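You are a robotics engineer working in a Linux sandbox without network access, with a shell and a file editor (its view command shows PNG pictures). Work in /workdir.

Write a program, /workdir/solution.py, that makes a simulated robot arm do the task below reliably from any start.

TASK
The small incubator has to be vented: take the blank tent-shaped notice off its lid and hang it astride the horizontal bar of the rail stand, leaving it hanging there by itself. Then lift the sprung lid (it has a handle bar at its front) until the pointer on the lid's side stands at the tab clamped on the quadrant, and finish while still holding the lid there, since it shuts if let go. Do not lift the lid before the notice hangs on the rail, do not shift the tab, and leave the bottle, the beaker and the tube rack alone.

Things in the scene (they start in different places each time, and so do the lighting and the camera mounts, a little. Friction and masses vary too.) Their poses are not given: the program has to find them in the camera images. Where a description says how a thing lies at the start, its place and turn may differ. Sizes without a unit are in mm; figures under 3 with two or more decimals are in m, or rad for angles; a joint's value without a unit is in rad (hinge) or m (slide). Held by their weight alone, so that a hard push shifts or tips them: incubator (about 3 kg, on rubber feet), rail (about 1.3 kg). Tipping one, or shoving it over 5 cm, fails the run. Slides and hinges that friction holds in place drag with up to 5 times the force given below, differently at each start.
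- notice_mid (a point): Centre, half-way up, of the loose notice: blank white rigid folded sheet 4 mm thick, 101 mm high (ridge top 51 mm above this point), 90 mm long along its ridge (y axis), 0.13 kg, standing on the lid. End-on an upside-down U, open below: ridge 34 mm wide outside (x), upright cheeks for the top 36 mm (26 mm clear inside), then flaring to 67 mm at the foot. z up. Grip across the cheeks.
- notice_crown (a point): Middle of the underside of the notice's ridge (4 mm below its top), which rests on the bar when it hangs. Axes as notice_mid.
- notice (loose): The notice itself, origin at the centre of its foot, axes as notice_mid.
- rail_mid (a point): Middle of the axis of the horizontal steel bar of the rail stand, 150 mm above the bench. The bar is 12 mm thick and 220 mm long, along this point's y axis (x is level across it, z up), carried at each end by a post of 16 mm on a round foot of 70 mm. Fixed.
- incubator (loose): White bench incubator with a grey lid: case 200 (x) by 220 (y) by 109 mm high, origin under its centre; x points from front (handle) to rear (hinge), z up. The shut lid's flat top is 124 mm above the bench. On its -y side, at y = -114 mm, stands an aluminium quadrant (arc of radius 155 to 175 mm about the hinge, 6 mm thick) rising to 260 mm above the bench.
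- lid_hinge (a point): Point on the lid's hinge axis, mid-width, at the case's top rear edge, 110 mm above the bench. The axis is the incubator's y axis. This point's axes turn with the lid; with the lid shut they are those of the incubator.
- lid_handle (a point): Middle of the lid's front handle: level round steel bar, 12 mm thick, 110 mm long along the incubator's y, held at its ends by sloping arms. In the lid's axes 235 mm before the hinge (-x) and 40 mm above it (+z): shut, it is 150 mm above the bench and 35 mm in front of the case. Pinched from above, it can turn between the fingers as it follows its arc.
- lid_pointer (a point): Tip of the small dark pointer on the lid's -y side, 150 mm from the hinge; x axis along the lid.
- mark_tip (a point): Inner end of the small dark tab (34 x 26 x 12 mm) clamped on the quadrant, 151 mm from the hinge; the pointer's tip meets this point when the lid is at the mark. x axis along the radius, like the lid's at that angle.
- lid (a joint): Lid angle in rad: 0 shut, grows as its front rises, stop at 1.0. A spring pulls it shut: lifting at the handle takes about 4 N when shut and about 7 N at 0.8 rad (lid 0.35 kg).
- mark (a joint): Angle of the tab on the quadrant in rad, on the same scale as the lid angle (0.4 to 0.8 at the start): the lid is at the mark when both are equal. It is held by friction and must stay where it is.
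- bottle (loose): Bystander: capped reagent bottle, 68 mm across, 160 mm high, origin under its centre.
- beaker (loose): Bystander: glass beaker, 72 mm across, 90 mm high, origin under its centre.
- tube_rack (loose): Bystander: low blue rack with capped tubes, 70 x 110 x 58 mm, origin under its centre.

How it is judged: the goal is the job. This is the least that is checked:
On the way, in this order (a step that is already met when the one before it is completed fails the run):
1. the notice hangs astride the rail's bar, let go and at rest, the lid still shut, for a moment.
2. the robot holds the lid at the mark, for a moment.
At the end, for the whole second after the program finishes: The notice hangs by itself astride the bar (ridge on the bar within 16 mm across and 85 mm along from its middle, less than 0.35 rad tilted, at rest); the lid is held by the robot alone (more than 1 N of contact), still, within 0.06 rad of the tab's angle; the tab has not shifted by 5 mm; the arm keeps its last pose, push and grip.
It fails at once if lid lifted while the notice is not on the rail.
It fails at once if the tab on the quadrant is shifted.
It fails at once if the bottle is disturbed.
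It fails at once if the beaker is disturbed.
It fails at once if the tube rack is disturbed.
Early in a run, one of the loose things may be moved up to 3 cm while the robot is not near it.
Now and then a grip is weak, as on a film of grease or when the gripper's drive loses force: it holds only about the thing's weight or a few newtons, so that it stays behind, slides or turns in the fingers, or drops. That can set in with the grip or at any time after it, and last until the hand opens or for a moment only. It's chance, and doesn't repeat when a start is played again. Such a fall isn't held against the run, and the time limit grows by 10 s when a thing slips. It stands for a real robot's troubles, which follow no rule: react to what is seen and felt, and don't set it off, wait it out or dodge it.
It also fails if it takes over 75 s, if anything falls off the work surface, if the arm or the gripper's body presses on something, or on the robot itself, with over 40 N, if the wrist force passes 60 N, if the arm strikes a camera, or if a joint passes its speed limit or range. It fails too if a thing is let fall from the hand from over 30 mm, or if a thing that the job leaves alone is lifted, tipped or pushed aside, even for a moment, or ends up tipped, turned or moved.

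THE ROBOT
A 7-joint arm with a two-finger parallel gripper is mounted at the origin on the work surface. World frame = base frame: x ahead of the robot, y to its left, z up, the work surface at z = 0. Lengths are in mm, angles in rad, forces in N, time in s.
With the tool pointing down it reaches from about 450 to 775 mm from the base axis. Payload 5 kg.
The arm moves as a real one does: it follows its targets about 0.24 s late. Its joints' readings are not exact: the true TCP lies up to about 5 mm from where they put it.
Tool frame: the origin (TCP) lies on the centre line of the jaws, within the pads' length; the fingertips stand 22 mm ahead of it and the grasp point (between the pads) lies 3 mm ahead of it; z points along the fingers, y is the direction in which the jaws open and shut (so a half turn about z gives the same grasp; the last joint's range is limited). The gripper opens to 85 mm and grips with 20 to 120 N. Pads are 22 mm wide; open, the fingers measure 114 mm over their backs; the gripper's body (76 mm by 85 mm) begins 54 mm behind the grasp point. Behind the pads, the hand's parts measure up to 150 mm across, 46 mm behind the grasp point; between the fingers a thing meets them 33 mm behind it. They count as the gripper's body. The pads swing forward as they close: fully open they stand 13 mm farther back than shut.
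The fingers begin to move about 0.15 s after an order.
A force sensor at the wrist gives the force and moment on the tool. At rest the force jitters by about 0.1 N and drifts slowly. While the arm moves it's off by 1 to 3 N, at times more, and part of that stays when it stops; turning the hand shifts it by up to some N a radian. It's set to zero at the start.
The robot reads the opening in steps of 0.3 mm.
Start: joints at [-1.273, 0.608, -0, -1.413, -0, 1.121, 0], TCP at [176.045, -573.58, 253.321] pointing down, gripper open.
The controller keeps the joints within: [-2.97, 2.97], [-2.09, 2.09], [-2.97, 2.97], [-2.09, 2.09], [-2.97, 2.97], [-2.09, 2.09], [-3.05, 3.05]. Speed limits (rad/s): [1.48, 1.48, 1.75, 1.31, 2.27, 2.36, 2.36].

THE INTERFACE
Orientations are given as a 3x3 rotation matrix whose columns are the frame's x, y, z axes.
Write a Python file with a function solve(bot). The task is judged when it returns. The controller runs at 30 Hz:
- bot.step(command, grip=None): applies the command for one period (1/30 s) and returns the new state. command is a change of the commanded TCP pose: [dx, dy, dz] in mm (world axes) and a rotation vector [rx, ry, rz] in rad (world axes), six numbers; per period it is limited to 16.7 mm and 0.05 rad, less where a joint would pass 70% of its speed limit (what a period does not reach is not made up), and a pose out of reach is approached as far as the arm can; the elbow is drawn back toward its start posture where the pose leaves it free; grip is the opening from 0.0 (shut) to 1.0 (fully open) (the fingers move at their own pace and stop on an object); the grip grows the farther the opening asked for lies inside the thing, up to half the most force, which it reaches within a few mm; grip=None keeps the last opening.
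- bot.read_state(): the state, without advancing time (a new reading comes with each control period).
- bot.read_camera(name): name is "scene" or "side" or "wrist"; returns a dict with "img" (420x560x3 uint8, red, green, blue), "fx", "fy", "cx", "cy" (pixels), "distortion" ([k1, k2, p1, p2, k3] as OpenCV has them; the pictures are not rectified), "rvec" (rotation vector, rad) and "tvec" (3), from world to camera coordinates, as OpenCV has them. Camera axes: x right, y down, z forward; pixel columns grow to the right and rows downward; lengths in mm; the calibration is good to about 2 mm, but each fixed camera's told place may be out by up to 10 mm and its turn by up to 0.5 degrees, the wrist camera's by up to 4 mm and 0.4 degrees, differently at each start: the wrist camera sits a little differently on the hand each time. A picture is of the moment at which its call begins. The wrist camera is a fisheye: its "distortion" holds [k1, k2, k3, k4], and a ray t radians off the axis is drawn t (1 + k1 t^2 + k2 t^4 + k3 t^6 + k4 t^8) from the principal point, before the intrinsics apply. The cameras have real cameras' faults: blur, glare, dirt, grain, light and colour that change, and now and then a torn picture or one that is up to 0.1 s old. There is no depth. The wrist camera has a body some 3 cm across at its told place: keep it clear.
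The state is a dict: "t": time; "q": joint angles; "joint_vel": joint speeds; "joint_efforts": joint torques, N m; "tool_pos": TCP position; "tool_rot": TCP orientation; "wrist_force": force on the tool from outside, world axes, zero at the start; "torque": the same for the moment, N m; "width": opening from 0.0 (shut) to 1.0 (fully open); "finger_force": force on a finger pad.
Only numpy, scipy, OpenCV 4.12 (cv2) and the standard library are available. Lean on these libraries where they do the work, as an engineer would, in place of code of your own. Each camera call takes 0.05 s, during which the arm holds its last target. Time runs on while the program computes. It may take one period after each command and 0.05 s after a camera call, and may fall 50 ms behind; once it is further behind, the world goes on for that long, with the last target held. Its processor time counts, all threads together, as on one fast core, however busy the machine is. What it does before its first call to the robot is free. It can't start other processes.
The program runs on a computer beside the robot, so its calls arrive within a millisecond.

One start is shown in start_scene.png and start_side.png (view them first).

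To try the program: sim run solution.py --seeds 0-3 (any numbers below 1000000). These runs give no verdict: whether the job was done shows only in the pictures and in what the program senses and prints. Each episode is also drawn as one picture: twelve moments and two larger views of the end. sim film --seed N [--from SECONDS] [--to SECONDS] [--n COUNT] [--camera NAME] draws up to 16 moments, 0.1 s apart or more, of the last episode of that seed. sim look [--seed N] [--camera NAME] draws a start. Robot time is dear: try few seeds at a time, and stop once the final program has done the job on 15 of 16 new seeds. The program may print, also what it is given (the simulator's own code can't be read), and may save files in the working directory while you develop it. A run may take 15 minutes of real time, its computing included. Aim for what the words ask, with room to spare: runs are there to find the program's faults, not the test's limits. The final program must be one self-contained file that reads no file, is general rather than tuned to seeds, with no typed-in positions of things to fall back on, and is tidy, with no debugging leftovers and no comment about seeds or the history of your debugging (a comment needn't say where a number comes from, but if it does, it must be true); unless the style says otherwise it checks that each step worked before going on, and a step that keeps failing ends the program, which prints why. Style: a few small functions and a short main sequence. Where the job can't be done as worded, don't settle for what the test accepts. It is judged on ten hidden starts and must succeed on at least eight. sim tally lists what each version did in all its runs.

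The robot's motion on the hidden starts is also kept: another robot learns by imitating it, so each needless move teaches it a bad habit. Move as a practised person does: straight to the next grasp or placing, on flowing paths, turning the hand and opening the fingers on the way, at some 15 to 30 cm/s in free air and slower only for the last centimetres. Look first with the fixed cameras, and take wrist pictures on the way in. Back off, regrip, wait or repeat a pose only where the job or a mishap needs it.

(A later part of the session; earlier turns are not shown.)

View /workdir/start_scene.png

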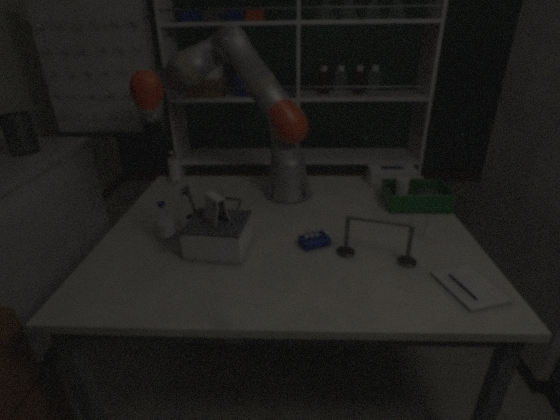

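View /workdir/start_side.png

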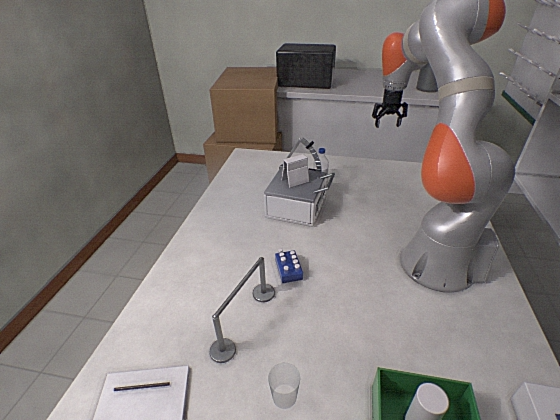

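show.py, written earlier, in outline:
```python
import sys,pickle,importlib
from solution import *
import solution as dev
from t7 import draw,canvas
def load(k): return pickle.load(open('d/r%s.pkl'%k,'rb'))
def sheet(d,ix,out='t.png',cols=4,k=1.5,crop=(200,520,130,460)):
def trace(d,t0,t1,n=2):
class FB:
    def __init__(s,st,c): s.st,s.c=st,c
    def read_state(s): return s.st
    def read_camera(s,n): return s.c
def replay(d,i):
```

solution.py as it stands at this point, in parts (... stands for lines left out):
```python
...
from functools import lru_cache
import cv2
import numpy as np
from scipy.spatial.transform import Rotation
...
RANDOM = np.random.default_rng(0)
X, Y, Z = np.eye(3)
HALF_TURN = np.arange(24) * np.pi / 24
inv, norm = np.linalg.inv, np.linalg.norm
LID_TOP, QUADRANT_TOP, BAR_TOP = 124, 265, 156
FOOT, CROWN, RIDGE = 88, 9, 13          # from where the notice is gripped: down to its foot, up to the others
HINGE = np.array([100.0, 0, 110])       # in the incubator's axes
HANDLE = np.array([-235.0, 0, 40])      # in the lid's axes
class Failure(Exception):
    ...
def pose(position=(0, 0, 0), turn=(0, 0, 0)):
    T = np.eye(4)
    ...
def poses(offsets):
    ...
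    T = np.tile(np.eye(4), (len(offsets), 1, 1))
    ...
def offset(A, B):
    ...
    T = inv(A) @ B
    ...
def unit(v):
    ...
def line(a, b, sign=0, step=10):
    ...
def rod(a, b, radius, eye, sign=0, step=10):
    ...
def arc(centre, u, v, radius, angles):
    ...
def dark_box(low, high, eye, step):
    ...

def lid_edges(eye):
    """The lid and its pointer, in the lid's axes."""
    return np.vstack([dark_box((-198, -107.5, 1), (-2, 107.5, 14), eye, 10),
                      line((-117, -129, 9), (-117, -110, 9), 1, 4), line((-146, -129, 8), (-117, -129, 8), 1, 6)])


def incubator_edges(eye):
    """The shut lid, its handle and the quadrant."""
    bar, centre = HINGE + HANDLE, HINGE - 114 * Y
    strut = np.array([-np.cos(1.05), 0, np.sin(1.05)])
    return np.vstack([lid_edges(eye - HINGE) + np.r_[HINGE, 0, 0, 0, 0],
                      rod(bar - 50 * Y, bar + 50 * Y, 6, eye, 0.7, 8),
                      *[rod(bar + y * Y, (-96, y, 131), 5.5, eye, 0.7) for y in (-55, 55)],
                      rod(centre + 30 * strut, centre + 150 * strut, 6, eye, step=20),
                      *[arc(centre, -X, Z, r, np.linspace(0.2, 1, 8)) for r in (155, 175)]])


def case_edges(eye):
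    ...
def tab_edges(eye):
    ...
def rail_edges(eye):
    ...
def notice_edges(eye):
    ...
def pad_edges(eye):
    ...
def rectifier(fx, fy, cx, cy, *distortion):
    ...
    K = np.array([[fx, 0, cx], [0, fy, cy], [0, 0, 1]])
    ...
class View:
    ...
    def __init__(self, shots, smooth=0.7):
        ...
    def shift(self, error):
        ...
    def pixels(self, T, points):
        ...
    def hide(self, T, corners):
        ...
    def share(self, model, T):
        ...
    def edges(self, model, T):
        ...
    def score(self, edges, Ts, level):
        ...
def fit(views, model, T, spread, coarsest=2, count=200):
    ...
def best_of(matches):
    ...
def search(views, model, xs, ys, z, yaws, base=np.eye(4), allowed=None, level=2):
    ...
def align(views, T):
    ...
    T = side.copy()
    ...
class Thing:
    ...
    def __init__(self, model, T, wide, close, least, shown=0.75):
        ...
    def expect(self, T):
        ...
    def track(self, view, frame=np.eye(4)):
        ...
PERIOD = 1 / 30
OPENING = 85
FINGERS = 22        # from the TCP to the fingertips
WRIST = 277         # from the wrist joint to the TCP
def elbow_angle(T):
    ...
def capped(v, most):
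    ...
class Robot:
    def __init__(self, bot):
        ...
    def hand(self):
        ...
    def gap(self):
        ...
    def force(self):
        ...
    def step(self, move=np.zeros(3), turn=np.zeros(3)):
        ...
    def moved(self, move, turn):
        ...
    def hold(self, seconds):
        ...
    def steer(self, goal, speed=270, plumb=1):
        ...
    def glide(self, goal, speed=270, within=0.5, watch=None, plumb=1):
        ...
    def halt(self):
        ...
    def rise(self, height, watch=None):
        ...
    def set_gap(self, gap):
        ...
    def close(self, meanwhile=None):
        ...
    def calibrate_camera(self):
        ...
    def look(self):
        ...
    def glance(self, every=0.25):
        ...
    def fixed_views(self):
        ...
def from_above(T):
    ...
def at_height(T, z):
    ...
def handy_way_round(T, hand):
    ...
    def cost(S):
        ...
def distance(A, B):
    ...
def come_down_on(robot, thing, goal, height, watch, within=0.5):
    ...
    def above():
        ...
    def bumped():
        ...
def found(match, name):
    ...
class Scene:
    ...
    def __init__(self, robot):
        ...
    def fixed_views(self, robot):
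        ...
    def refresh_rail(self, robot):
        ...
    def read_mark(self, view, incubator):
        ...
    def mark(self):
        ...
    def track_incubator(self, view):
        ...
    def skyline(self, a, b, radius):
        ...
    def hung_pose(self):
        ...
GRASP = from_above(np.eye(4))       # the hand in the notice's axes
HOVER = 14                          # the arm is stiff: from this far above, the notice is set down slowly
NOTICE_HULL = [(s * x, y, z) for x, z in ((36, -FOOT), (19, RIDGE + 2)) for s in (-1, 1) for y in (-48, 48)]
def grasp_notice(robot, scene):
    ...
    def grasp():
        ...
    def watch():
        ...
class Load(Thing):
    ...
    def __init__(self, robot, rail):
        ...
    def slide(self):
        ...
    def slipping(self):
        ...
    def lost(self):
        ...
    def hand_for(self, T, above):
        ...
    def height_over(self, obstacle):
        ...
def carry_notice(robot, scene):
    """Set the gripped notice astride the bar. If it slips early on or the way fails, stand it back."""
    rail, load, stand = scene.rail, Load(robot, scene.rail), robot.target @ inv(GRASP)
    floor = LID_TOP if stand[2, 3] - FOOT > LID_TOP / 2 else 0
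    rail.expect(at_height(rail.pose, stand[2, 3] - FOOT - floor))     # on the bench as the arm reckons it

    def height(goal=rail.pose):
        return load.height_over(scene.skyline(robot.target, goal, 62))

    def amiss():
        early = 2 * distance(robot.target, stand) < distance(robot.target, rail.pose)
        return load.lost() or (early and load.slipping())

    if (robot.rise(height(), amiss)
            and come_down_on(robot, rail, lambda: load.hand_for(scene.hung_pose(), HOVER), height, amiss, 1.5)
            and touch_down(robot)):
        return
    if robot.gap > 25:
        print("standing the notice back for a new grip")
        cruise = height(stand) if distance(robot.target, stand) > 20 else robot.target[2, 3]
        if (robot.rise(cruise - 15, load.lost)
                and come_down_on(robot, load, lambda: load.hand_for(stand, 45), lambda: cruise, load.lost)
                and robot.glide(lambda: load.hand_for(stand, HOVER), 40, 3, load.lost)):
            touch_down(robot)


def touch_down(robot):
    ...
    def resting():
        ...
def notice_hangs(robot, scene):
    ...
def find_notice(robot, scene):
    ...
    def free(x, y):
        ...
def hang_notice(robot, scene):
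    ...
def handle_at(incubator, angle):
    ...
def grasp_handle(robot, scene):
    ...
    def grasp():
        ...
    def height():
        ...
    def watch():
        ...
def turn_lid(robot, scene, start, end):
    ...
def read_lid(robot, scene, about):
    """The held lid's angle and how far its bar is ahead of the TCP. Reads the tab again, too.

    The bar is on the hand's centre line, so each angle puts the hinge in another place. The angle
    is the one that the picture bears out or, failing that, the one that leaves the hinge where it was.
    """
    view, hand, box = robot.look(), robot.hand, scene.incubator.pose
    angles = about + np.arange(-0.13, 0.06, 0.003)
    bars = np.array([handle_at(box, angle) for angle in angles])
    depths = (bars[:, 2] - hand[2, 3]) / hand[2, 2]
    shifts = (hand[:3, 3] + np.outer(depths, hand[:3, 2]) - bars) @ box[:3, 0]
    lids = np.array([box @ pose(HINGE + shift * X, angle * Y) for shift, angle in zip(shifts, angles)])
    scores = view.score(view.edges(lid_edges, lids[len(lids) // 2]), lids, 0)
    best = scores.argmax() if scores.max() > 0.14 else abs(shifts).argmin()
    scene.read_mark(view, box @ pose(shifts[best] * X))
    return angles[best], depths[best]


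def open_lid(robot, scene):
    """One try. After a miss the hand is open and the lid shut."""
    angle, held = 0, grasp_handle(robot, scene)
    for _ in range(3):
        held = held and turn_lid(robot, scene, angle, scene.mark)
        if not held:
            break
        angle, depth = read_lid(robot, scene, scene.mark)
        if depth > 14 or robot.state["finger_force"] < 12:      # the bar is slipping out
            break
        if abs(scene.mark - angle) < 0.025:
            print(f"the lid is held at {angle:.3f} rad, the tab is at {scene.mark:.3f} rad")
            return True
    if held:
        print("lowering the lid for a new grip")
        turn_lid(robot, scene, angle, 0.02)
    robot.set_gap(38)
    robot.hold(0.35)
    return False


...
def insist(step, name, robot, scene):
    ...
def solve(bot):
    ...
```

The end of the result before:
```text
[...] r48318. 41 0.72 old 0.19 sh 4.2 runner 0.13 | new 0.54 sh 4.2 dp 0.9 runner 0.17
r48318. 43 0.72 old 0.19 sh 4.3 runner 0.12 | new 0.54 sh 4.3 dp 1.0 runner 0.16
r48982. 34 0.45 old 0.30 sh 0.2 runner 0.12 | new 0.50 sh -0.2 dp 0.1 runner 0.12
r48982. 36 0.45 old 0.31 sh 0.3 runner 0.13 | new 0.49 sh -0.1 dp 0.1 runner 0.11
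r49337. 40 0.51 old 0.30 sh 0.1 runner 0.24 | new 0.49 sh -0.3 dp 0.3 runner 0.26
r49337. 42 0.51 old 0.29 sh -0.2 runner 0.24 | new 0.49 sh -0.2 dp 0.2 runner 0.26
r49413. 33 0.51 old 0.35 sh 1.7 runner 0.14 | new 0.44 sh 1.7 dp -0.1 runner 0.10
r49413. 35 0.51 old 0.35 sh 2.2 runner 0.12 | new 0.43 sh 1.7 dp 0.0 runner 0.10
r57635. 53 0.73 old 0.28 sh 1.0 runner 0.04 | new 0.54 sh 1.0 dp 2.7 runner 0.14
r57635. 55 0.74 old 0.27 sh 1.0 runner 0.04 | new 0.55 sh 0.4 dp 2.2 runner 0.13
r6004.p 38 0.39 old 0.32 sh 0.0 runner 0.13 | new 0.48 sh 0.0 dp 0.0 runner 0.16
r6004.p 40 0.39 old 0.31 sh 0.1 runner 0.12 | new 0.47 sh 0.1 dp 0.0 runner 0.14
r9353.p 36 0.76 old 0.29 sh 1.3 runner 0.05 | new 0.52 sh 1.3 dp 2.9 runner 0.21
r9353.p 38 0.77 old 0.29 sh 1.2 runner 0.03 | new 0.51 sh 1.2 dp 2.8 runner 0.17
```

```bash
cd /workdir && python3 - <<'E'
s=open('part1.py').read()
s=s.replace('''def incubator_edges(eye):''','''def raised_lid_edges(eye):
    """The lid without its front, which shows now lighter and now darker than the inside of the case."""
    edges = lid_edges(eye)
    return edges[edges[:, 0] > -150]


def incubator_edges(eye):''')
open('part1.py','w').write(s)
s=open('part2.py').read()
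s=s.replace("view.edges(lid_edges, lids[len(lids) // 2])","view.edges(raised_lid_edges, lids[len(lids) // 2])").replace("scores.max() > 0.14 else","scores.max() > 0.33 else")
open('part2.py','w').write(s)
E
cat part1.py part2.py > solution.py
cat > t22.py <<'E'
from show import *
import glob
np.set_printoptions(precision=2,suppress=True,linewidth=200)
for f in sorted(glob.glob('d/r*.pkl')):
    try: d=pickle.load(open(f,'rb'))
    except Exception: continue
    if 'fits' not in d or not d['fits'] or d['fits'][0][1]!='pad_edges': continue
    I=[i for i,(n,s,c) in enumerate(d['pics']) if n=='wrist' and c is not None and 30<s['width']*85<35 and s['finger_force']>40]
    out=[]
    for i in I[:7]:
        r,v=replay(d,i);E=inv(GRASP);H=r.hand
        cl=fit([v],notice_edges,H@E,(0.5,2,2,.03,0,0),1,100)
        W=[fit([v],notice_edges,H@E,(0.5,3,10,.13,0,0),2,200) for _ in range(2)]
        w=best_of(W+[cl]);o=offset(H@E,w[1])
        out.append('%.2f/%.2f z%.0f a%.2f'%(cl[0],w[0],o[2],o[3])+('*' if abs(o[2])>6 or abs(o[3])>.07 else ' '))
    print(f[3:8],' | '.join(out))
E
python3 t22.py
```

```text
12509 0.28/0.30 z-4 a0.02  | 0.28/0.30 z-4 a0.02  | 0.23/0.24 z-3 a-0.01  | 0.27/0.28 z-2 a-0.00  | 0.26/0.27 z-2 a-0.01  | 0.26/0.26 z-2 a-0.00  | 0.30/0.31 z-3 a0.02 
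12539 0.27/0.29 z-4 a-0.00  | 0.27/0.28 z-4 a-0.02  | 0.25/0.26 z-3 a0.00  | 0.27/0.28 z-4 a-0.02  | 0.27/0.29 z-4 a-0.01  | 0.28/0.29 z-3 a0.00  | 0.32/0.32 z-2 a-0.01 
12699 0.29/0.33 z-5 a0.03  | 0.29/0.33 z-5 a0.02  | 0.29/0.32 z-5 a0.02  | 0.28/0.31 z-5 a0.02  | 0.31/0.34 z-5 a0.02  | 0.28/0.31 z-6 a0.03  | 0.31/0.35 z-5 a-0.00 
17917 0.30/0.31 z0 a-0.02  | 0.30/0.31 z0 a-0.02  | 0.29/0.29 z1 a-0.01  | 0.22/0.23 z2 a-0.02  | 0.21/0.23 z4 a-0.02  | 0.23/0.25 z4 a-0.00  | 0.26/0.27 z3 a-0.01 
18051 0.30/0.31 z-2 a0.02 
23405 0.31/0.32 z3 a-0.01  | 0.31/0.32 z3 a-0.01  | 0.32/0.33 z4 a-0.02  | 0.30/0.32 z4 a-0.01  | 0.27/0.28 z4 a-0.01  | 0.30/0.33 z5 a-0.01  | 0.30/0.33 z5 a0.01 
23429 0.30/0.30 z-3 a-0.02  | 0.31/0.32 z-2 a-0.02  | 0.28/0.28 z-2 a-0.02  | 0.21/0.21 z-0 a-0.01  | 0.22/0.22 z-2 a0.01  | 0.19/0.19 z-2 a0.01  | 0.20/0.21 z-2 a0.01 
23621 0.29/0.29 z-3 a0.02  | 0.27/0.28 z-2 a0.03  | 0.25/0.26 z-2 a0.02  | 0.27/0.27 z-2 a0.01  | 0.26/0.27 z-2 a-0.00  | 0.26/0.26 z-3 a0.00  | 0.25/0.26 z-4 a0.03 
24796 0.33/0.33 z-2 a0.00  | 0.32/0.33 z-2 a-0.01  | 0.32/0.32 z-2 a-0.00  | 0.32/0.33 z-3 a-0.00  | 0.33/0.33 z-2 a-0.00  | 0.29/0.30 z-2 a0.00  | 0.25/0.26 z-2 a0.04 
26847 0.31/0.32 z-3 a0.02  | 0.32/0.33 z-3 a0.02  | 0.34/0.34 z-1 a0.02  | 0.34/0.35 z-2 a0.02  | 0.31/0.32 z-2 a0.01  | 0.29/0.30 z-2 a0.02  | 0.26/0.27 z-3 a0.01 
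28410 0.25/0.25 z0 a-0.00  | 0.23/0.23 z0 a-0.01  | 0.24/0.25 z0 a-0.01  | 0.22/0.22 z0 a-0.01  | 0.21/0.21 z2 a-0.01  | 0.20/0.21 z2 a-0.01  | 0.19/0.20 z3 a-0.00 
30072 0.31/0.32 z-2 a0.02  | 0.32/0.32 z-2 a0.03  | 0.32/0.33 z-1 a0.00  | 0.31/0.32 z-3 a0.02  | 0.32/0.33 z-2 a0.02  | 0.32/0.33 z-2 a0.02  | 0.31/0.32 z-1 a0.03 
31267 0.30/0.31 z-2 a0.00  | 0.30/0.32 z-4 a0.02  | 0.30/0.32 z-3 a0.02  | 0.30/0.32 z-3 a0.02  | 0.30/0.32 z-3 a0.03  | 0.26/0.29 z-5 a0.01  | 0.24/0.26 z-3 a0.02 
32104 0.30/0.31 z-2 a0.00  | 0.31/0.32 z-2 a0.00  | 0.31/0.32 z-2 a-0.00  | 0.31/0.31 z-2 a-0.01  | 0.33/0.33 z-2 a-0.01  | 0.26/0.26 z-2 a-0.01  | 0.30/0.31 z-5 a-0.01 
35521 0.30/0.32 z-3 a0.03  | 0.30/0.32 z-3 a0.03  | 0.31/0.32 z-2 a0.04  | 0.31/0.32 z-3 a0.04  | 0.29/0.31 z-3 a0.03  | 0.22/0.22 z0 a0.03  | 0.24/0.26 z-6 a0.01 
37906 0.32/0.33 z-2 a0.02  | 0.32/0.33 z-3 a0.02  | 0.32/0.33 z-2 a0.02  | 0.35/0.35 z-2 a-0.00  | 0.36/0.37 z-1 a0.01  | 0.35/0.35 z-3 a0.00  | 0.35/0.36 z-2 a-0.00 
48254 0.03/0.08 z-0 a0.31* | 0.01/0.08 z0 a0.31* | 0.26/0.27 z-2 a0.03  | 0.26/0.27 z-1 a0.01  | 0.25/0.26 z-1 a0.03  | 0.26/0.27 z-3 a0.01  | 0.27/0.29 z-3 a0.02 
48318 0.32/0.33 z-0 a0.03  | 0.32/0.33 z-0 a0.03  | 0.32/0.33 z0 a0.02  | 0.32/0.33 z0 a0.02  | 0.32/0.33 z1 a0.02  | 0.31/0.32 z1 a0.02  | 0.30/0.31 z0 a0.02 
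48982 0.29/0.30 z3 a-0.02  | 0.28/0.30 z3 a-0.02  | 0.24/0.27 z4 a-0.03  | 0.24/0.27 z4 a-0.03  | 0.23/0.26 z7 a0.06* | 0.25/0.28 z4 a-0.03  | 0.26/0.29 z5 a-0.02 
49337 0.30/0.31 z-1 a0.03  | 0.31/0.32 z-1 a0.03  | 0.29/0.30 z-1 a0.03  | 0.30/0.31 z-1 a0.03  | 0.30/0.31 z-1 a0.03  | 0.30/0.30 z-1 a0.02  | 0.29/0.29 z-1 a0.02 
49413 0.31/0.32 z3 a0.00  | 0.31/0.32 z3 a0.00  | 0.31/0.33 z3 a0.01  | 0.30/0.32 z5 a0.00  | 0.29/0.29 z0 a0.01  | 0.34/0.34 z1 a0.00  | 0.35/0.36 z2 a0.00 
57635 0.35/0.36 z-3 a-0.00  | 0.35/0.36 z-2 a-0.01  | 0.34/0.35 z-3 a-0.00  | 0.34/0.35 z-2 a-0.01  | 0.34/0.34 z-2 a-0.00  | 0.36/0.37 z-2 a-0.00  | 0.35/0.35 z-2 a-0.00 
6004. 0.35/0.35 z-1 a0.02  | 0.34/0.35 z-1 a0.02  | 0.34/0.34 z0 a0.02  | 0.34/0.35 z-0 a0.01  | 0.33/0.33 z-1 a0.01  | 0.33/0.33 z-2 a0.01  | 0.33/0.33 z-3 a-0.00 
9353. 0.30/0.31 z-3 a0.01  | 0.30/0.31 z-3 a0.02  | 0.30/0.31 z-3 a0.02  | 0.32/0.32 z-2 a0.02  | 0.31/0.32 z-2 a0.02  | 0.32/0.33 z-2 a0.02  | 0.32/0.32 z-2 a0.02
```

```bash
cd /workdir && grep -h -A9 "^seed 212" /tmp/bash_jobs.*/*/stdout | head -50; ls -t pics | head; python3 - <<'E'
from show import *
d=load(12539)
trace(d,4.2,9,2)
E
```

```text
part_5_208.png
film_81_212.png
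film_80_208.png
part_4_212.png
part_3_208.png
film_79_215.png
film_79_214.png
film_79_213.png
film_79_212.png
film_79_211.png
4.40 [ 498.4 -217.4  212. ] [0. 0. 0.] [-0.4  0.2  0.2] 34.8 0
4.47 [ 498.4 -217.5  211.9] [0. 0. 0.] [-2.1  0.8  7.8] 33.0 61
4.58 [ 498.4 -217.5  211.8] [ 0.   0.  33.3] [-2.7  0.7 10.2] 33.0 61
4.65 [ 498.4 -217.5  211.9] [  0.   0. 100.] [-2.1  0.3  7.7] 33.0 62
4.72 [ 498.4 -217.5  212.7] [  0.    0.  166.7] [ 0.5  0.7 -2.9] 33.0 60
4.83 [ 498.3 -217.4  219.5] [  0.   0. 220.] [-0.7 -0.5 -1.4] 33.0 60
4.90 [ 498.4 -217.5  225.2] [  0.    0.  203.9] [ 0.  -1.6 -2. ] 33.0 60
4.97 [ 498.4 -217.5  232.9] [ 35.2  47.7 173.6] [-1.9 -0.2 -3.3] 33.0 60
5.08 [ 499.4 -216.6  250. ] [ 66.8  91.4 134.4] [-0.4 -0.8 -0.9] 33.0 60
5.15 [ 500.6 -215.1  258.8] [ 95.2 132.8  90.5] [-0.5 -1.5 -0.8] 33.0 60
5.22 [ 502.6 -212.4  266.7] [120.7 174.8  45.6] [-0.5 -0.4 -0.1] 33.0 60
5.33 [ 509.8 -202.4  278. ] [139.8 219.4  -0.1] [0.2 0.6 1.2] 33.0 60
5.40 [ 514.6 -195.5  282.3] [135.5 233.3  -9.6] [-0.6 -0.6 -0.1] 33.0 60
5.47 [ 520.2 -187.   284.9] [127.7 237.7  -9.5] [-2.3 -1.2 -0.8] 33.0 60
5.58 [ 532.4 -167.2  287. ] [119.8 241.8  -9.4] [0.6 0.4 0.2] 33.0 60
5.65 [ 538.8 -156.   287.3] [111.8 245.6  -9.4] [-0.6 -0.4 -2.3] 33.0 60
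5.72 [ 545.  -144.5  287.3] [103.8 249.1  -9.3] [-0.  -0.5 -2.9] 33.0 60
5.83 [ 556.5 -121.1  286.8] [ 95.7 252.3  -9.3] [ 1.   2.1 -2.4] 33.0 60
5.90 [ 562.1 -108.6  286.4] [ 87.5 255.3  -9.2] [ 1.1 -0.4 -0.5] 33.0 60
5.97 [567.4 -96.1 286. ] [ 79.3 257.9  -9.1] [-0.3 -2.9  0.1] 33.0 60
6.08 [576.8 -71.4 285.2] [ 70.9 260.4  -9.1] [ 0.4  1.2 -2.5] 33.0 60
6.15 [581.2 -58.3 284.7] [ 62.6 262.5  -9. ] [-0.8  0.4 -1.6] 33.0 60
6.22 [585.3 -45.3 284.3] [ 54.3 264.3  -9. ] [-1.  -0.9 -1.9] 33.0 60
6.33 [592.2 -19.7 283.4] [ 45.9 265.9  -8.9] [-0.2  1.6 -2. ] 33.0 60
6.40 [595.3  -6.3 282.9] [ 37.6 267.2  -8.9] [-1.4  0.5 -2.7] 33.0 60
6.47 [598.2   7.1 282.4] [ 29.3 268.3  -8.8] [ 0.9 -0.8 -1.7] 33.0 60
6.58 [602.7  33.2 281.6] [ 20.7 269.1  -8.8] [-0.4  1.4 -0.9] 33.0 60
6.65 [604.5  46.9 281.1] [ 12.3 269.6  -8.7] [ 0.9 -0.4 -0.7] 33.0 60
6.72 [606.   60.5 280.7] [  4.  269.8  -8.7] [ 0.8 -1.2 -2. ] 33.0 60
6.83 [608.1  86.9 279.8] [ -4.4 269.8  -8.6] [ 0.1  0.5 -1.5] 33.0 60
6.90 [608.7 100.7 279.4] [-12.2 257.8  -8.2] [ 0.3 -0.2 -1.2] 33.0 60
6.97 [608.9 114.3 278.9] [-17.1 223.5  -7.1] [ 0.7 -0.8 -0.6] 33.0 60
7.08 [608.5 139.6 278.1] [  6.4 184.1  -6.4] [ 0.4 -0.2  0.1] 33.0 60
7.15 [607.9 151.9 277.7] [  8.7 143.1  -5.1] [-0.3  0.1 -1.2] 33.0 60
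7.22 [607.7 162.9 277.4] [  4.7 107.9  -3.8] [ 1.4 -0.4 -1.4] 33.0 60
7.33 [607.7 179.9 276.8] [-5.9 79.  -2.3] [ 1.1  1.6 -2.2] 33.0 60
7.40 [607.7 187.2 276.5] [ -4.2  54.7 -64.2] [-0.   1.7 -0.4] 33.0 60
7.47 [607.7 193.2 275.9] [  -1.7   20.6 -121.4] [-0.5  0.4  0.7] 33.0 60
7.58 [607.5 201.  271.3] [   5.1  -24.  -168.2] [ 0.   0.4 -1. ] 33.0 60
7.65 [607.4 203.5 267.3] [   3.4  -16.1 -169.2] [-0.5  1.1  0.1] 33.0 60
7.72 [607.4 204.9 261.6] [   2.1  -10.1 -169.7] [-1.1 -0.2  0.1] 33.0 60
7.83 [607.6 205.2 247.6] [   0.3    6.4 -169.9] [-0.5  1.  -2.6] 33.0 60
7.90 [607.7 205.1 239.7] [   0.2    3.2 -170. ] [-0.4 -0.2 -1.8] 33.0 60
7.97 [607.9 205.1 231.5] [   0.1    1.3 -170. ] [ 0.6 -0.5 -1.3] 33.0 60
8.08 [608.  205.2 215.2] [  -3.8   28.5 -167.6] [-0.5 -1.1 -2.3] 33.0 60
8.15 [607.9 205.3 206.6] [  -0.6    4.5 -105.7] [-0.3 -0.7 -0.7] 33.0 60
8.22 [607.9 205.7 198.5] [  0.4  -2.9 -90. ] [ 0.5 -0.4 -2.1] 33.0 60
8.28 [607.8 206.1 190.8] [  0.   -0.1 -90. ] [-0.3  0.4 -1.8] 33.0 60
8.35 [607.8 206.4 183.6] [  0.   -0.  -61.7] [-0.4  0.8 -0.7] 33.0 60
8.42 [607.7 206.5 177. ] [  0.   0. -12.] [ 0.6  0.3 -1.2] 33.0 60
8.48 [607.6 206.5 171.4] [  0.   0. -12.] [-0.7 -0.5 -1.9] 33.0 60
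8.55 [607.5 206.6 167.4] [  0.   0. -12.] [ 1.   0.1 -2.3] 33.0 60
8.62 [607.6 206.6 164.5] [  0.   0. -12.] [ 0.1  0.9 -1.5] 33.0 60
8.68 [607.5 206.5 162.4] [  0.   0. -12.] [ 0.3  0.4 -1.7] 33.0 60
8.75 [607.5 206.6 160.8] [  0.   0. -12.] [ 0.5  0.2 -1.5] 33.0 60
8.82 [607.5 206.6 159.6] [  0.   0. -12.] [ 0.1 -0.3 -1.5] 33.0 60
8.88 [607.5 206.6 158.5] [  0.   0. -12.] [-0.2 -0.1 -1.8] 33.0 60
8.95 [607.5 206.6 157.5] [  0.   0. -12.] [ 0.2  0.2 -1.1] 33.0 60
```

```bash
cd /workdir && python3 - <<'E'
s=open('part2.py').read()
s=s.replace('''        print("standing the notice back for a new grip")
''','''        print(f"standing the notice back: gripped with {robot.state['finger_force']:.0f} N, "
              f"slid by {-load.slide[2]:.0f} mm, turned by {abs(load.slide[3]):.2f} rad")
''').replace("slid by {-load.slide[2]:.0f}","slid by {abs(load.slide[2]):.0f}")
s=s.replace('''        print("lowering the lid for a new grip")
''','''        print(f"lowering the lid from {angle:.3f} rad for a new grip")
''')
open('part2.py','w').write(s)
E
cat part1.py part2.py > solution.py; python3 -m pyflakes solution.py 2>&1 | head -3; sim run solution.py --seeds 208; sim run solution.py --seeds 300-303; sim tally | tail -1
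```

```text
seed 208: ran (22.9 s, 0.5 s of it while the program computed)
  peaks (forces smoothed over 0.04 s; joint_speed as a share of its limit): {'wrist_N': 16.3, 'joint_speed': 0.28}
  printed:
    the notice hangs on the rail
    the lid is held at 0.769 rad, the tab is at 0.776 rad
seed 208 drawn, picture: /workdir/pics/film_82_208.png
1 run
seed 300: ran (18.32 s, 0.54 s of it while the program computed)
  peaks (forces smoothed over 0.04 s; joint_speed as a share of its limit): {'wrist_N': 13.92, 'joint_speed': 0.3}
  printed:
    the notice hangs on the rail
    the lid is held at 0.447 rad, the tab is at 0.448 rad
seed 301: ran (17.6 s, 0.48 s of it while the program computed)
  peaks (forces smoothed over 0.04 s; joint_speed as a share of its limit): {'wrist_N': 13.67, 'joint_speed': 0.47}
  printed:
    the notice hangs on the rail
    the lid is held at 0.653 rad, the tab is at 0.664 rad
seed 302: ran (17.95 s, 0.53 s of it while the program computed)
  peaks (forces smoothed over 0.04 s; joint_speed as a share of its limit): {'wrist_N': 17.24, 'joint_speed': 0.39}
  printed:
    the notice hangs on the rail
    the lid is held at 0.490 rad, the tab is at 0.492 rad
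seed 303: ran (18.64 s, 0.53 s of it while the program computed)
  peaks (forces smoothed over 0.04 s; joint_speed as a share of its limit): {'wrist_N': 12.88, 'joint_speed': 0.38}
  printed:
    the notice hangs on the rail
    the lid is held at 0.576 rad, the tab is at 0.580 rad
seed 300 drawn, picture: /workdir/pics/film_86_300.png
seed 301 drawn, picture: /workdir/pics/film_86_301.png
seed 302 drawn, picture: /workdir/pics/film_86_302.png
seed 303 drawn, picture: /workdir/pics/film_86_303.png
4 run
version 21, solution.py as it stands: 5 runs, on seeds 208,300-303; peak wrist force 17 N, highest fall 0 mm, largest shift of a thing to be left alone 0 mm
```

```bash
cd /workdir && for s in 304-307 308-311 312-315; do sim run solution.py --seeds $s | grep -v 'printed:\|drawn'; sim tally | tail -1; done; python3 -c "
import cv2;print(cv2.imread('pics/film_86_300.png').shape)"; ls -t pics | head -17
```

View /workdir/pics/film_82_208.png

```text
seed 304: ran (21.32 s, 0.5 s of it while the program computed)
  peaks (forces smoothed over 0.04 s; joint_speed as a share of its limit): {'wrist_N': 17.51, 'joint_speed': 0.3}
    the notice hangs on the rail
    the lid is held at 0.661 rad, the tab is at 0.664 rad
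seed 305: ran (18.5 s, 0.53 s of it while the program computed)
  peaks (forces smoothed over 0.04 s; joint_speed as a share of its limit): {'wrist_N': 14.17, 'joint_speed': 0.44}
    the notice hangs on the rail
    the lid is held at 0.676 rad, the tab is at 0.680 rad
seed 306: ran (18.27 s, 0.51 s of it while the program computed)
  peaks (forces smoothed over 0.04 s; joint_speed as a share of its limit): {'wrist_N': 15.63, 'joint_speed': 0.29}
    the notice hangs on the rail
    the lid is held at 0.656 rad, the tab is at 0.664 rad
seed 307: ran (21.37 s, 0.57 s of it while the program computed)
  peaks (forces smoothed over 0.04 s; joint_speed as a share of its limit): {'wrist_N': 18.36, 'joint_speed': 0.29}
    the notice hangs on the rail
    the lid is held at 0.649 rad, the tab is at 0.660 rad
4 run
version 21, solution.py as it stands: 9 runs, on seeds 208,300-307; peak wrist force 18 N, highest fall 0 mm, largest shift of a thing to be left alone 0 mm
seed 308: ran (17.42 s, 0.51 s of it while the program computed)
  peaks (forces smoothed over 0.04 s; joint_speed as a share of its limit): {'wrist_N': 16.23, 'joint_speed': 0.3}
    the notice hangs on the rail
    the lid is held at 0.741 rad, the tab is at 0.748 rad
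seed 309: ran (21.47 s, 0.49 s of it while the program computed)
  peaks (forces smoothed over 0.04 s; joint_speed as a share of its limit): {'wrist_N': 16.7, 'joint_speed': 0.29}
    the notice hangs on the rail
    the lid is held at 0.578 rad, the tab is at 0.576 rad
seed 310: ran (21.97 s, 0.53 s of it while the program computed)
  peaks (forces smoothed over 0.04 s; joint_speed as a share of its limit): {'wrist_N': 22.33, 'joint_speed': 0.3}
    the notice hangs on the rail
    the lid is held at 0.510 rad, the tab is at 0.524 rad
seed 311: ran (19.82 s, 0.46 s of it while the program computed)
  peaks (forces smoothed over 0.04 s; joint_speed as a share of its limit): {'wrist_N': 23.05, 'joint_speed': 0.3}
    the notice hangs on the rail
    the lid is held at 0.702 rad, the tab is at 0.712 rad
4 run
version 21, solution.py as it stands: 13 runs, on seeds 208,300-311; peak wrist force 23 N, highest fall 0 mm, largest shift of a thing to be left alone 0 mm
seed 312: ran (20.27 s, 0.47 s of it while the program computed)
  peaks (forces smoothed over 0.04 s; joint_speed as a share of its limit): {'wrist_N': 17.25, 'joint_speed': 0.29}
    the notice hangs on the rail
    the lid is held at 0.439 rad, the tab is at 0.452 rad
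seed 313: ran (21.87 s, 0.56 s of it while the program computed)
  peaks (forces smoothed over 0.04 s; joint_speed as a share of its limit): {'wrist_N': 15.28, 'joint_speed': 0.3}
    the notice hangs on the rail
    the lid is held at 0.562 rad, the tab is at 0.576 rad
seed 314: ran (19.42 s, 0.52 s of it while the program computed)
  peaks (forces smoothed over 0.04 s; joint_speed as a share of its limit): {'wrist_N': 18.04, 'joint_speed': 0.31}
    the notice hangs on the rail
    the lid is held at 0.616 rad, the tab is at 0.620 rad
seed 315: ran (21.94 s, 0.54 s of it while the program computed)
  peaks (forces smoothed over 0.04 s; joint_speed as a share of its limit): {'wrist_N': 13.44, 'joint_speed': 0.31}
    the notice hangs on the rail
    the lid is held at 0.610 rad, the tab is at 0.620 rad
4 run
version 21, solution.py as it stands: 17 runs, on seeds 208,300-315; peak wrist force 23 N, highest fall 0 mm, largest shift of a thing to be left alone 0 mm
(1125, 1200, 3)
film_98_315.png
film_98_314.png
film_98_313.png
film_98_312.png
film_94_311.png
film_94_310.png
film_94_309.png
film_94_308.png
film_90_307.png
film_90_306.png
film_90_305.png
film_90_304.png
film_86_303.png
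film_86_302.png
film_86_301.png
film_86_300.png
film_82_208.png
```

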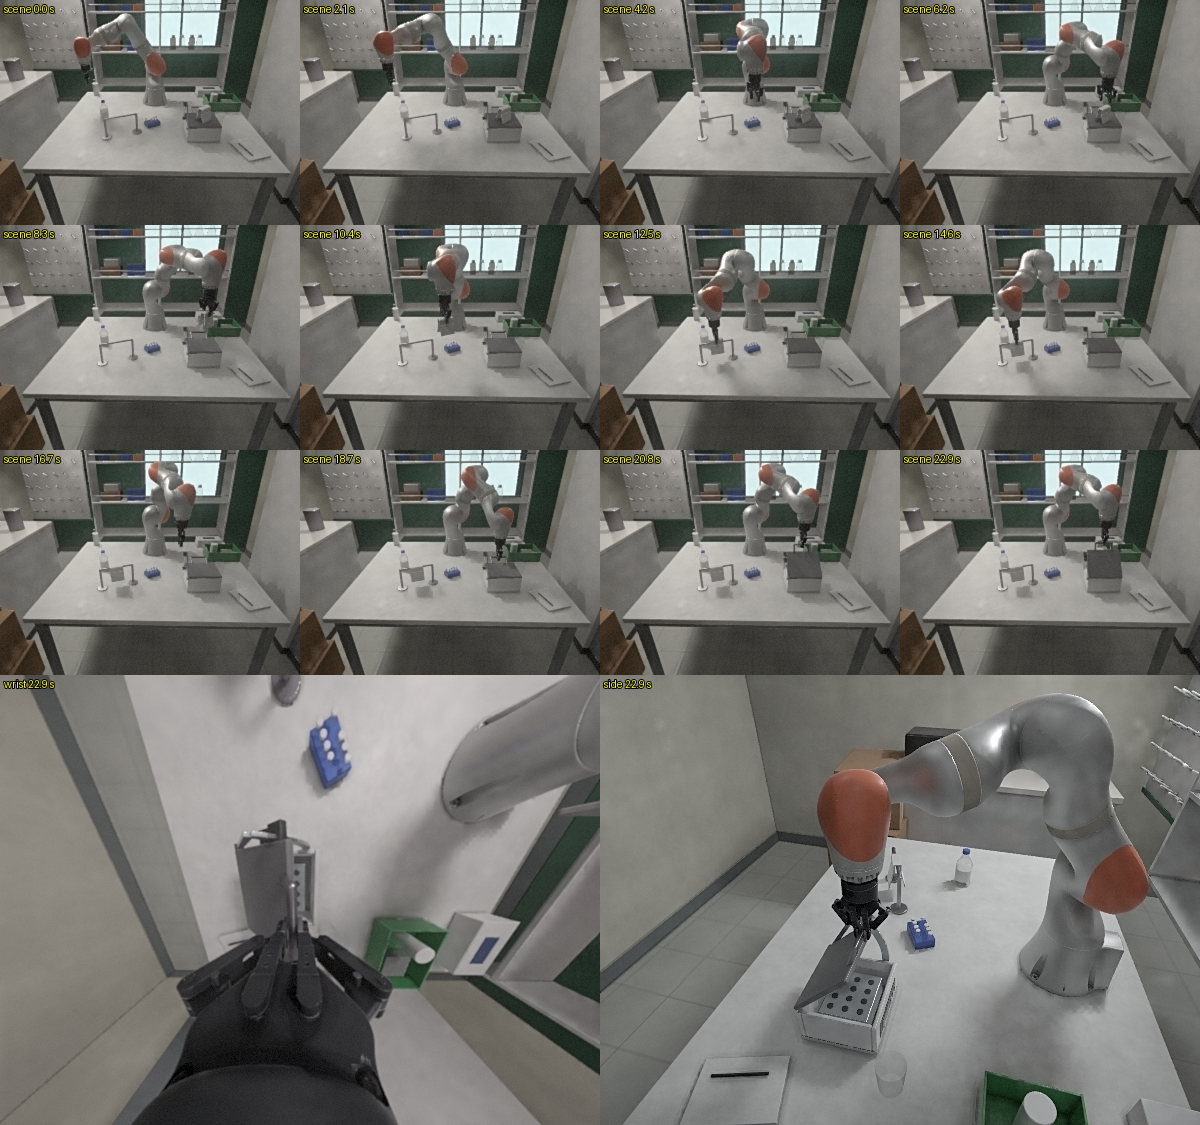

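```bash
cd /workdir && python3 - <<'E'
import cv2,glob,numpy as np
T=[]
for s in range(300,316):
    im=cv2.imread(glob.glob(f'pics/film_*_{s}.png')[0])
    a=cv2.resize(im[520:640,960:1150],(380,240),interpolation=cv2.INTER_CUBIC)
    b=cv2.resize(im[775:935,200:360],(240,240),interpolation=cv2.INTER_CUBIC)
    t=np.hstack([a,b]);cv2.putText(t,str(s),(4,20),0,.7,(0,255,255),2);T.append(t)
T+= [T[0]*0]*2
cv2.imwrite('t.png',np.vstack([np.hstack(T[i:i+3]) for i in range(0,18,3)]))
E
grep -n "seed\|open(\|pickle\|debug" solution.py; wc -l solution.py; sim tally | tail -3
```

View /workdir/t.png

```text
814 solution.py
version 19, solution.py: 17 runs, on seeds 115,200-215; peak wrist force 24 N, highest fall 0 mm, largest shift of a thing to be left alone 8 mm
version 20, dev.py: 2 runs, on seeds 208,212; peak wrist force 17 N, highest fall 0 mm, largest shift of a thing to be left alone 28 mm
version 21, solution.py as it stands: 17 runs, on seeds 208,300-315; peak wrist force 23 N, highest fall 0 mm, largest shift of a thing to be left alone 0 mm
```

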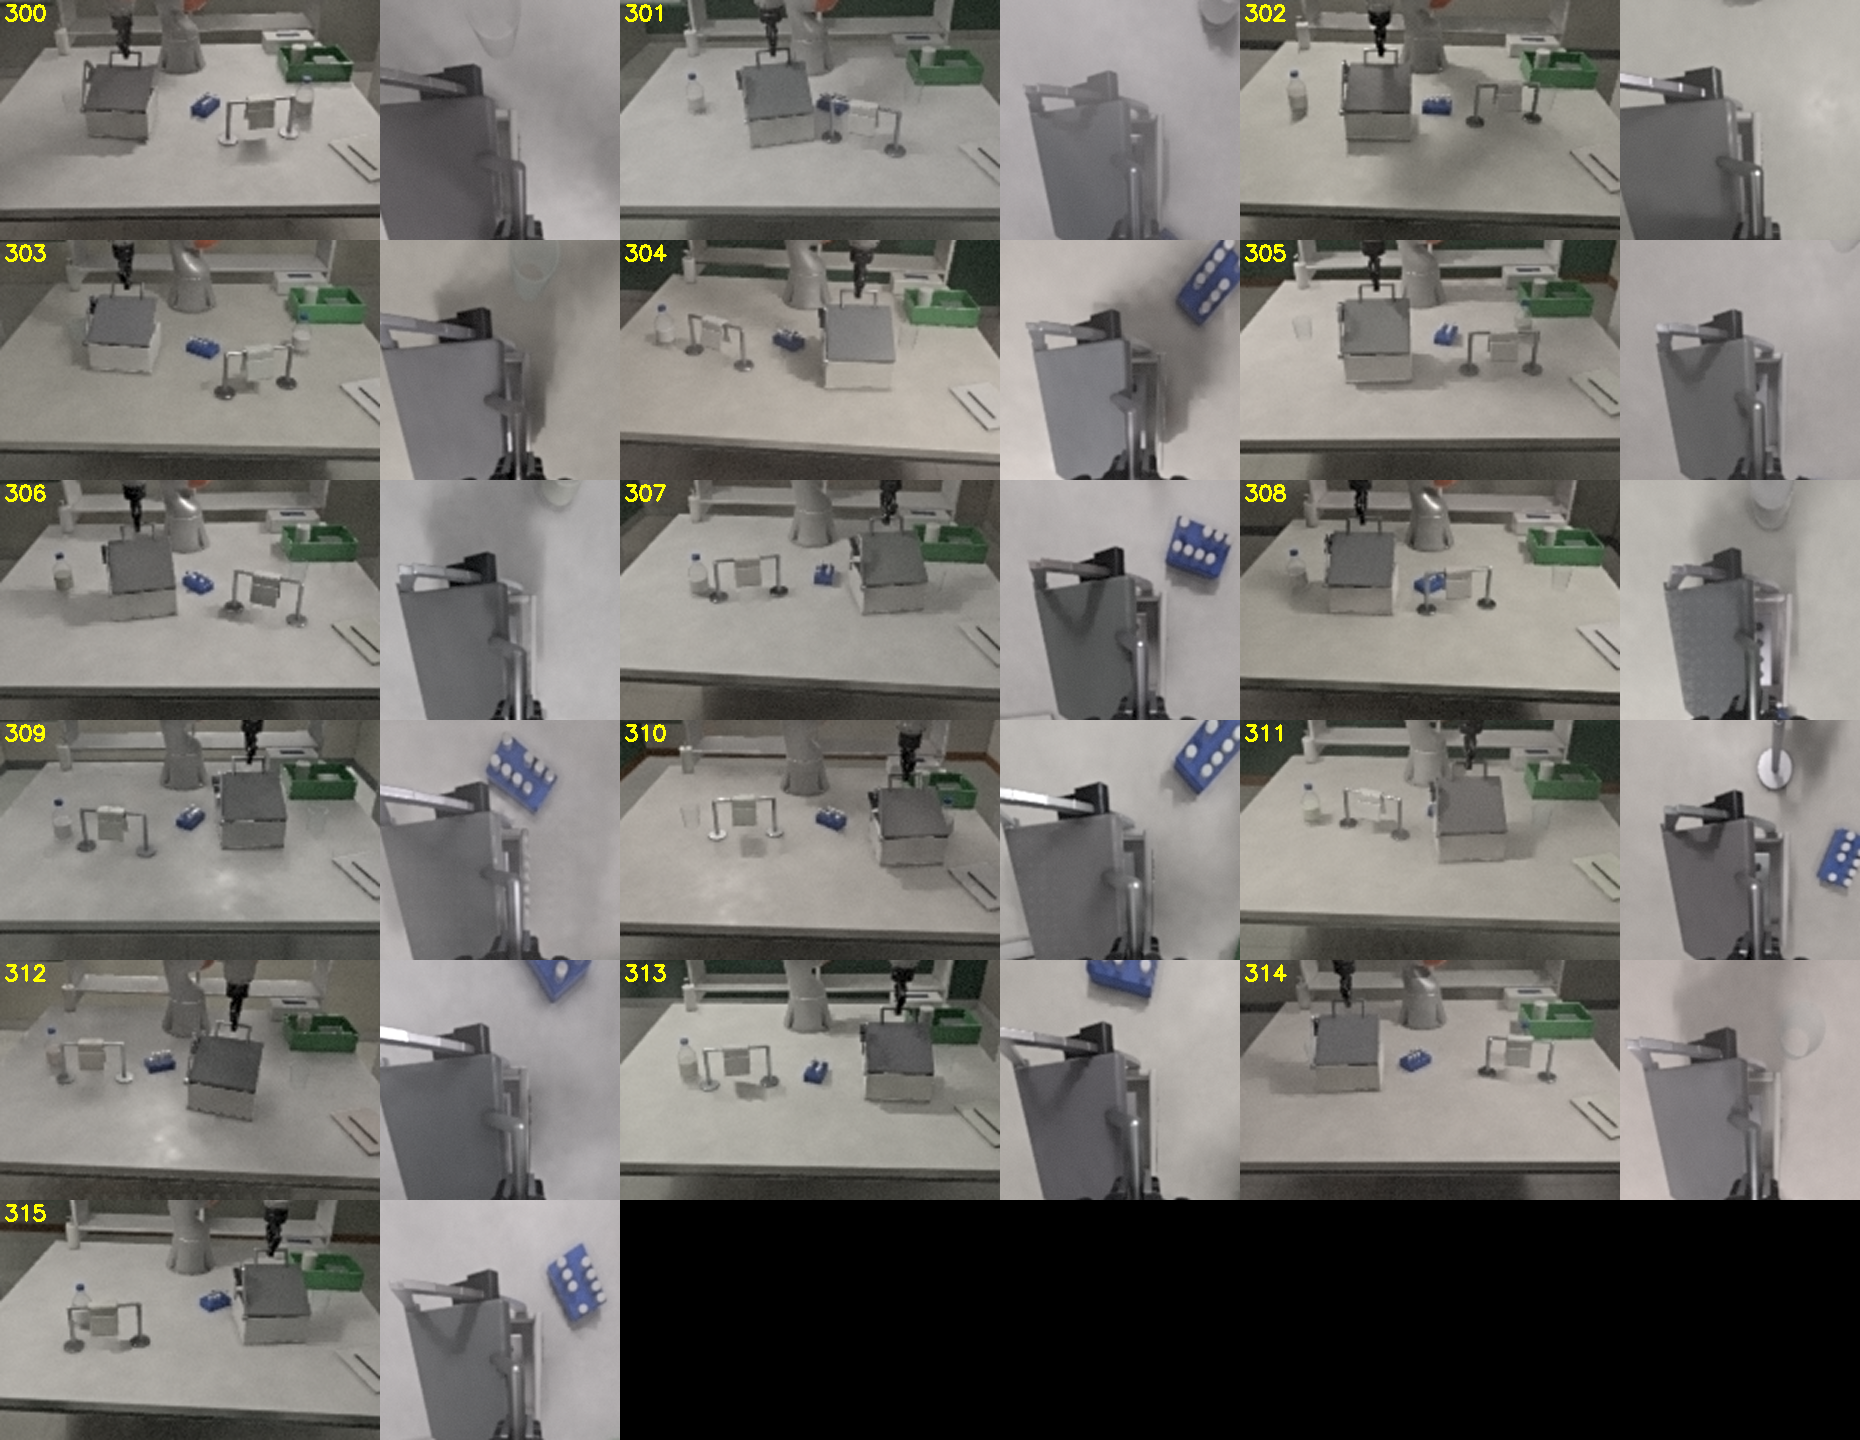

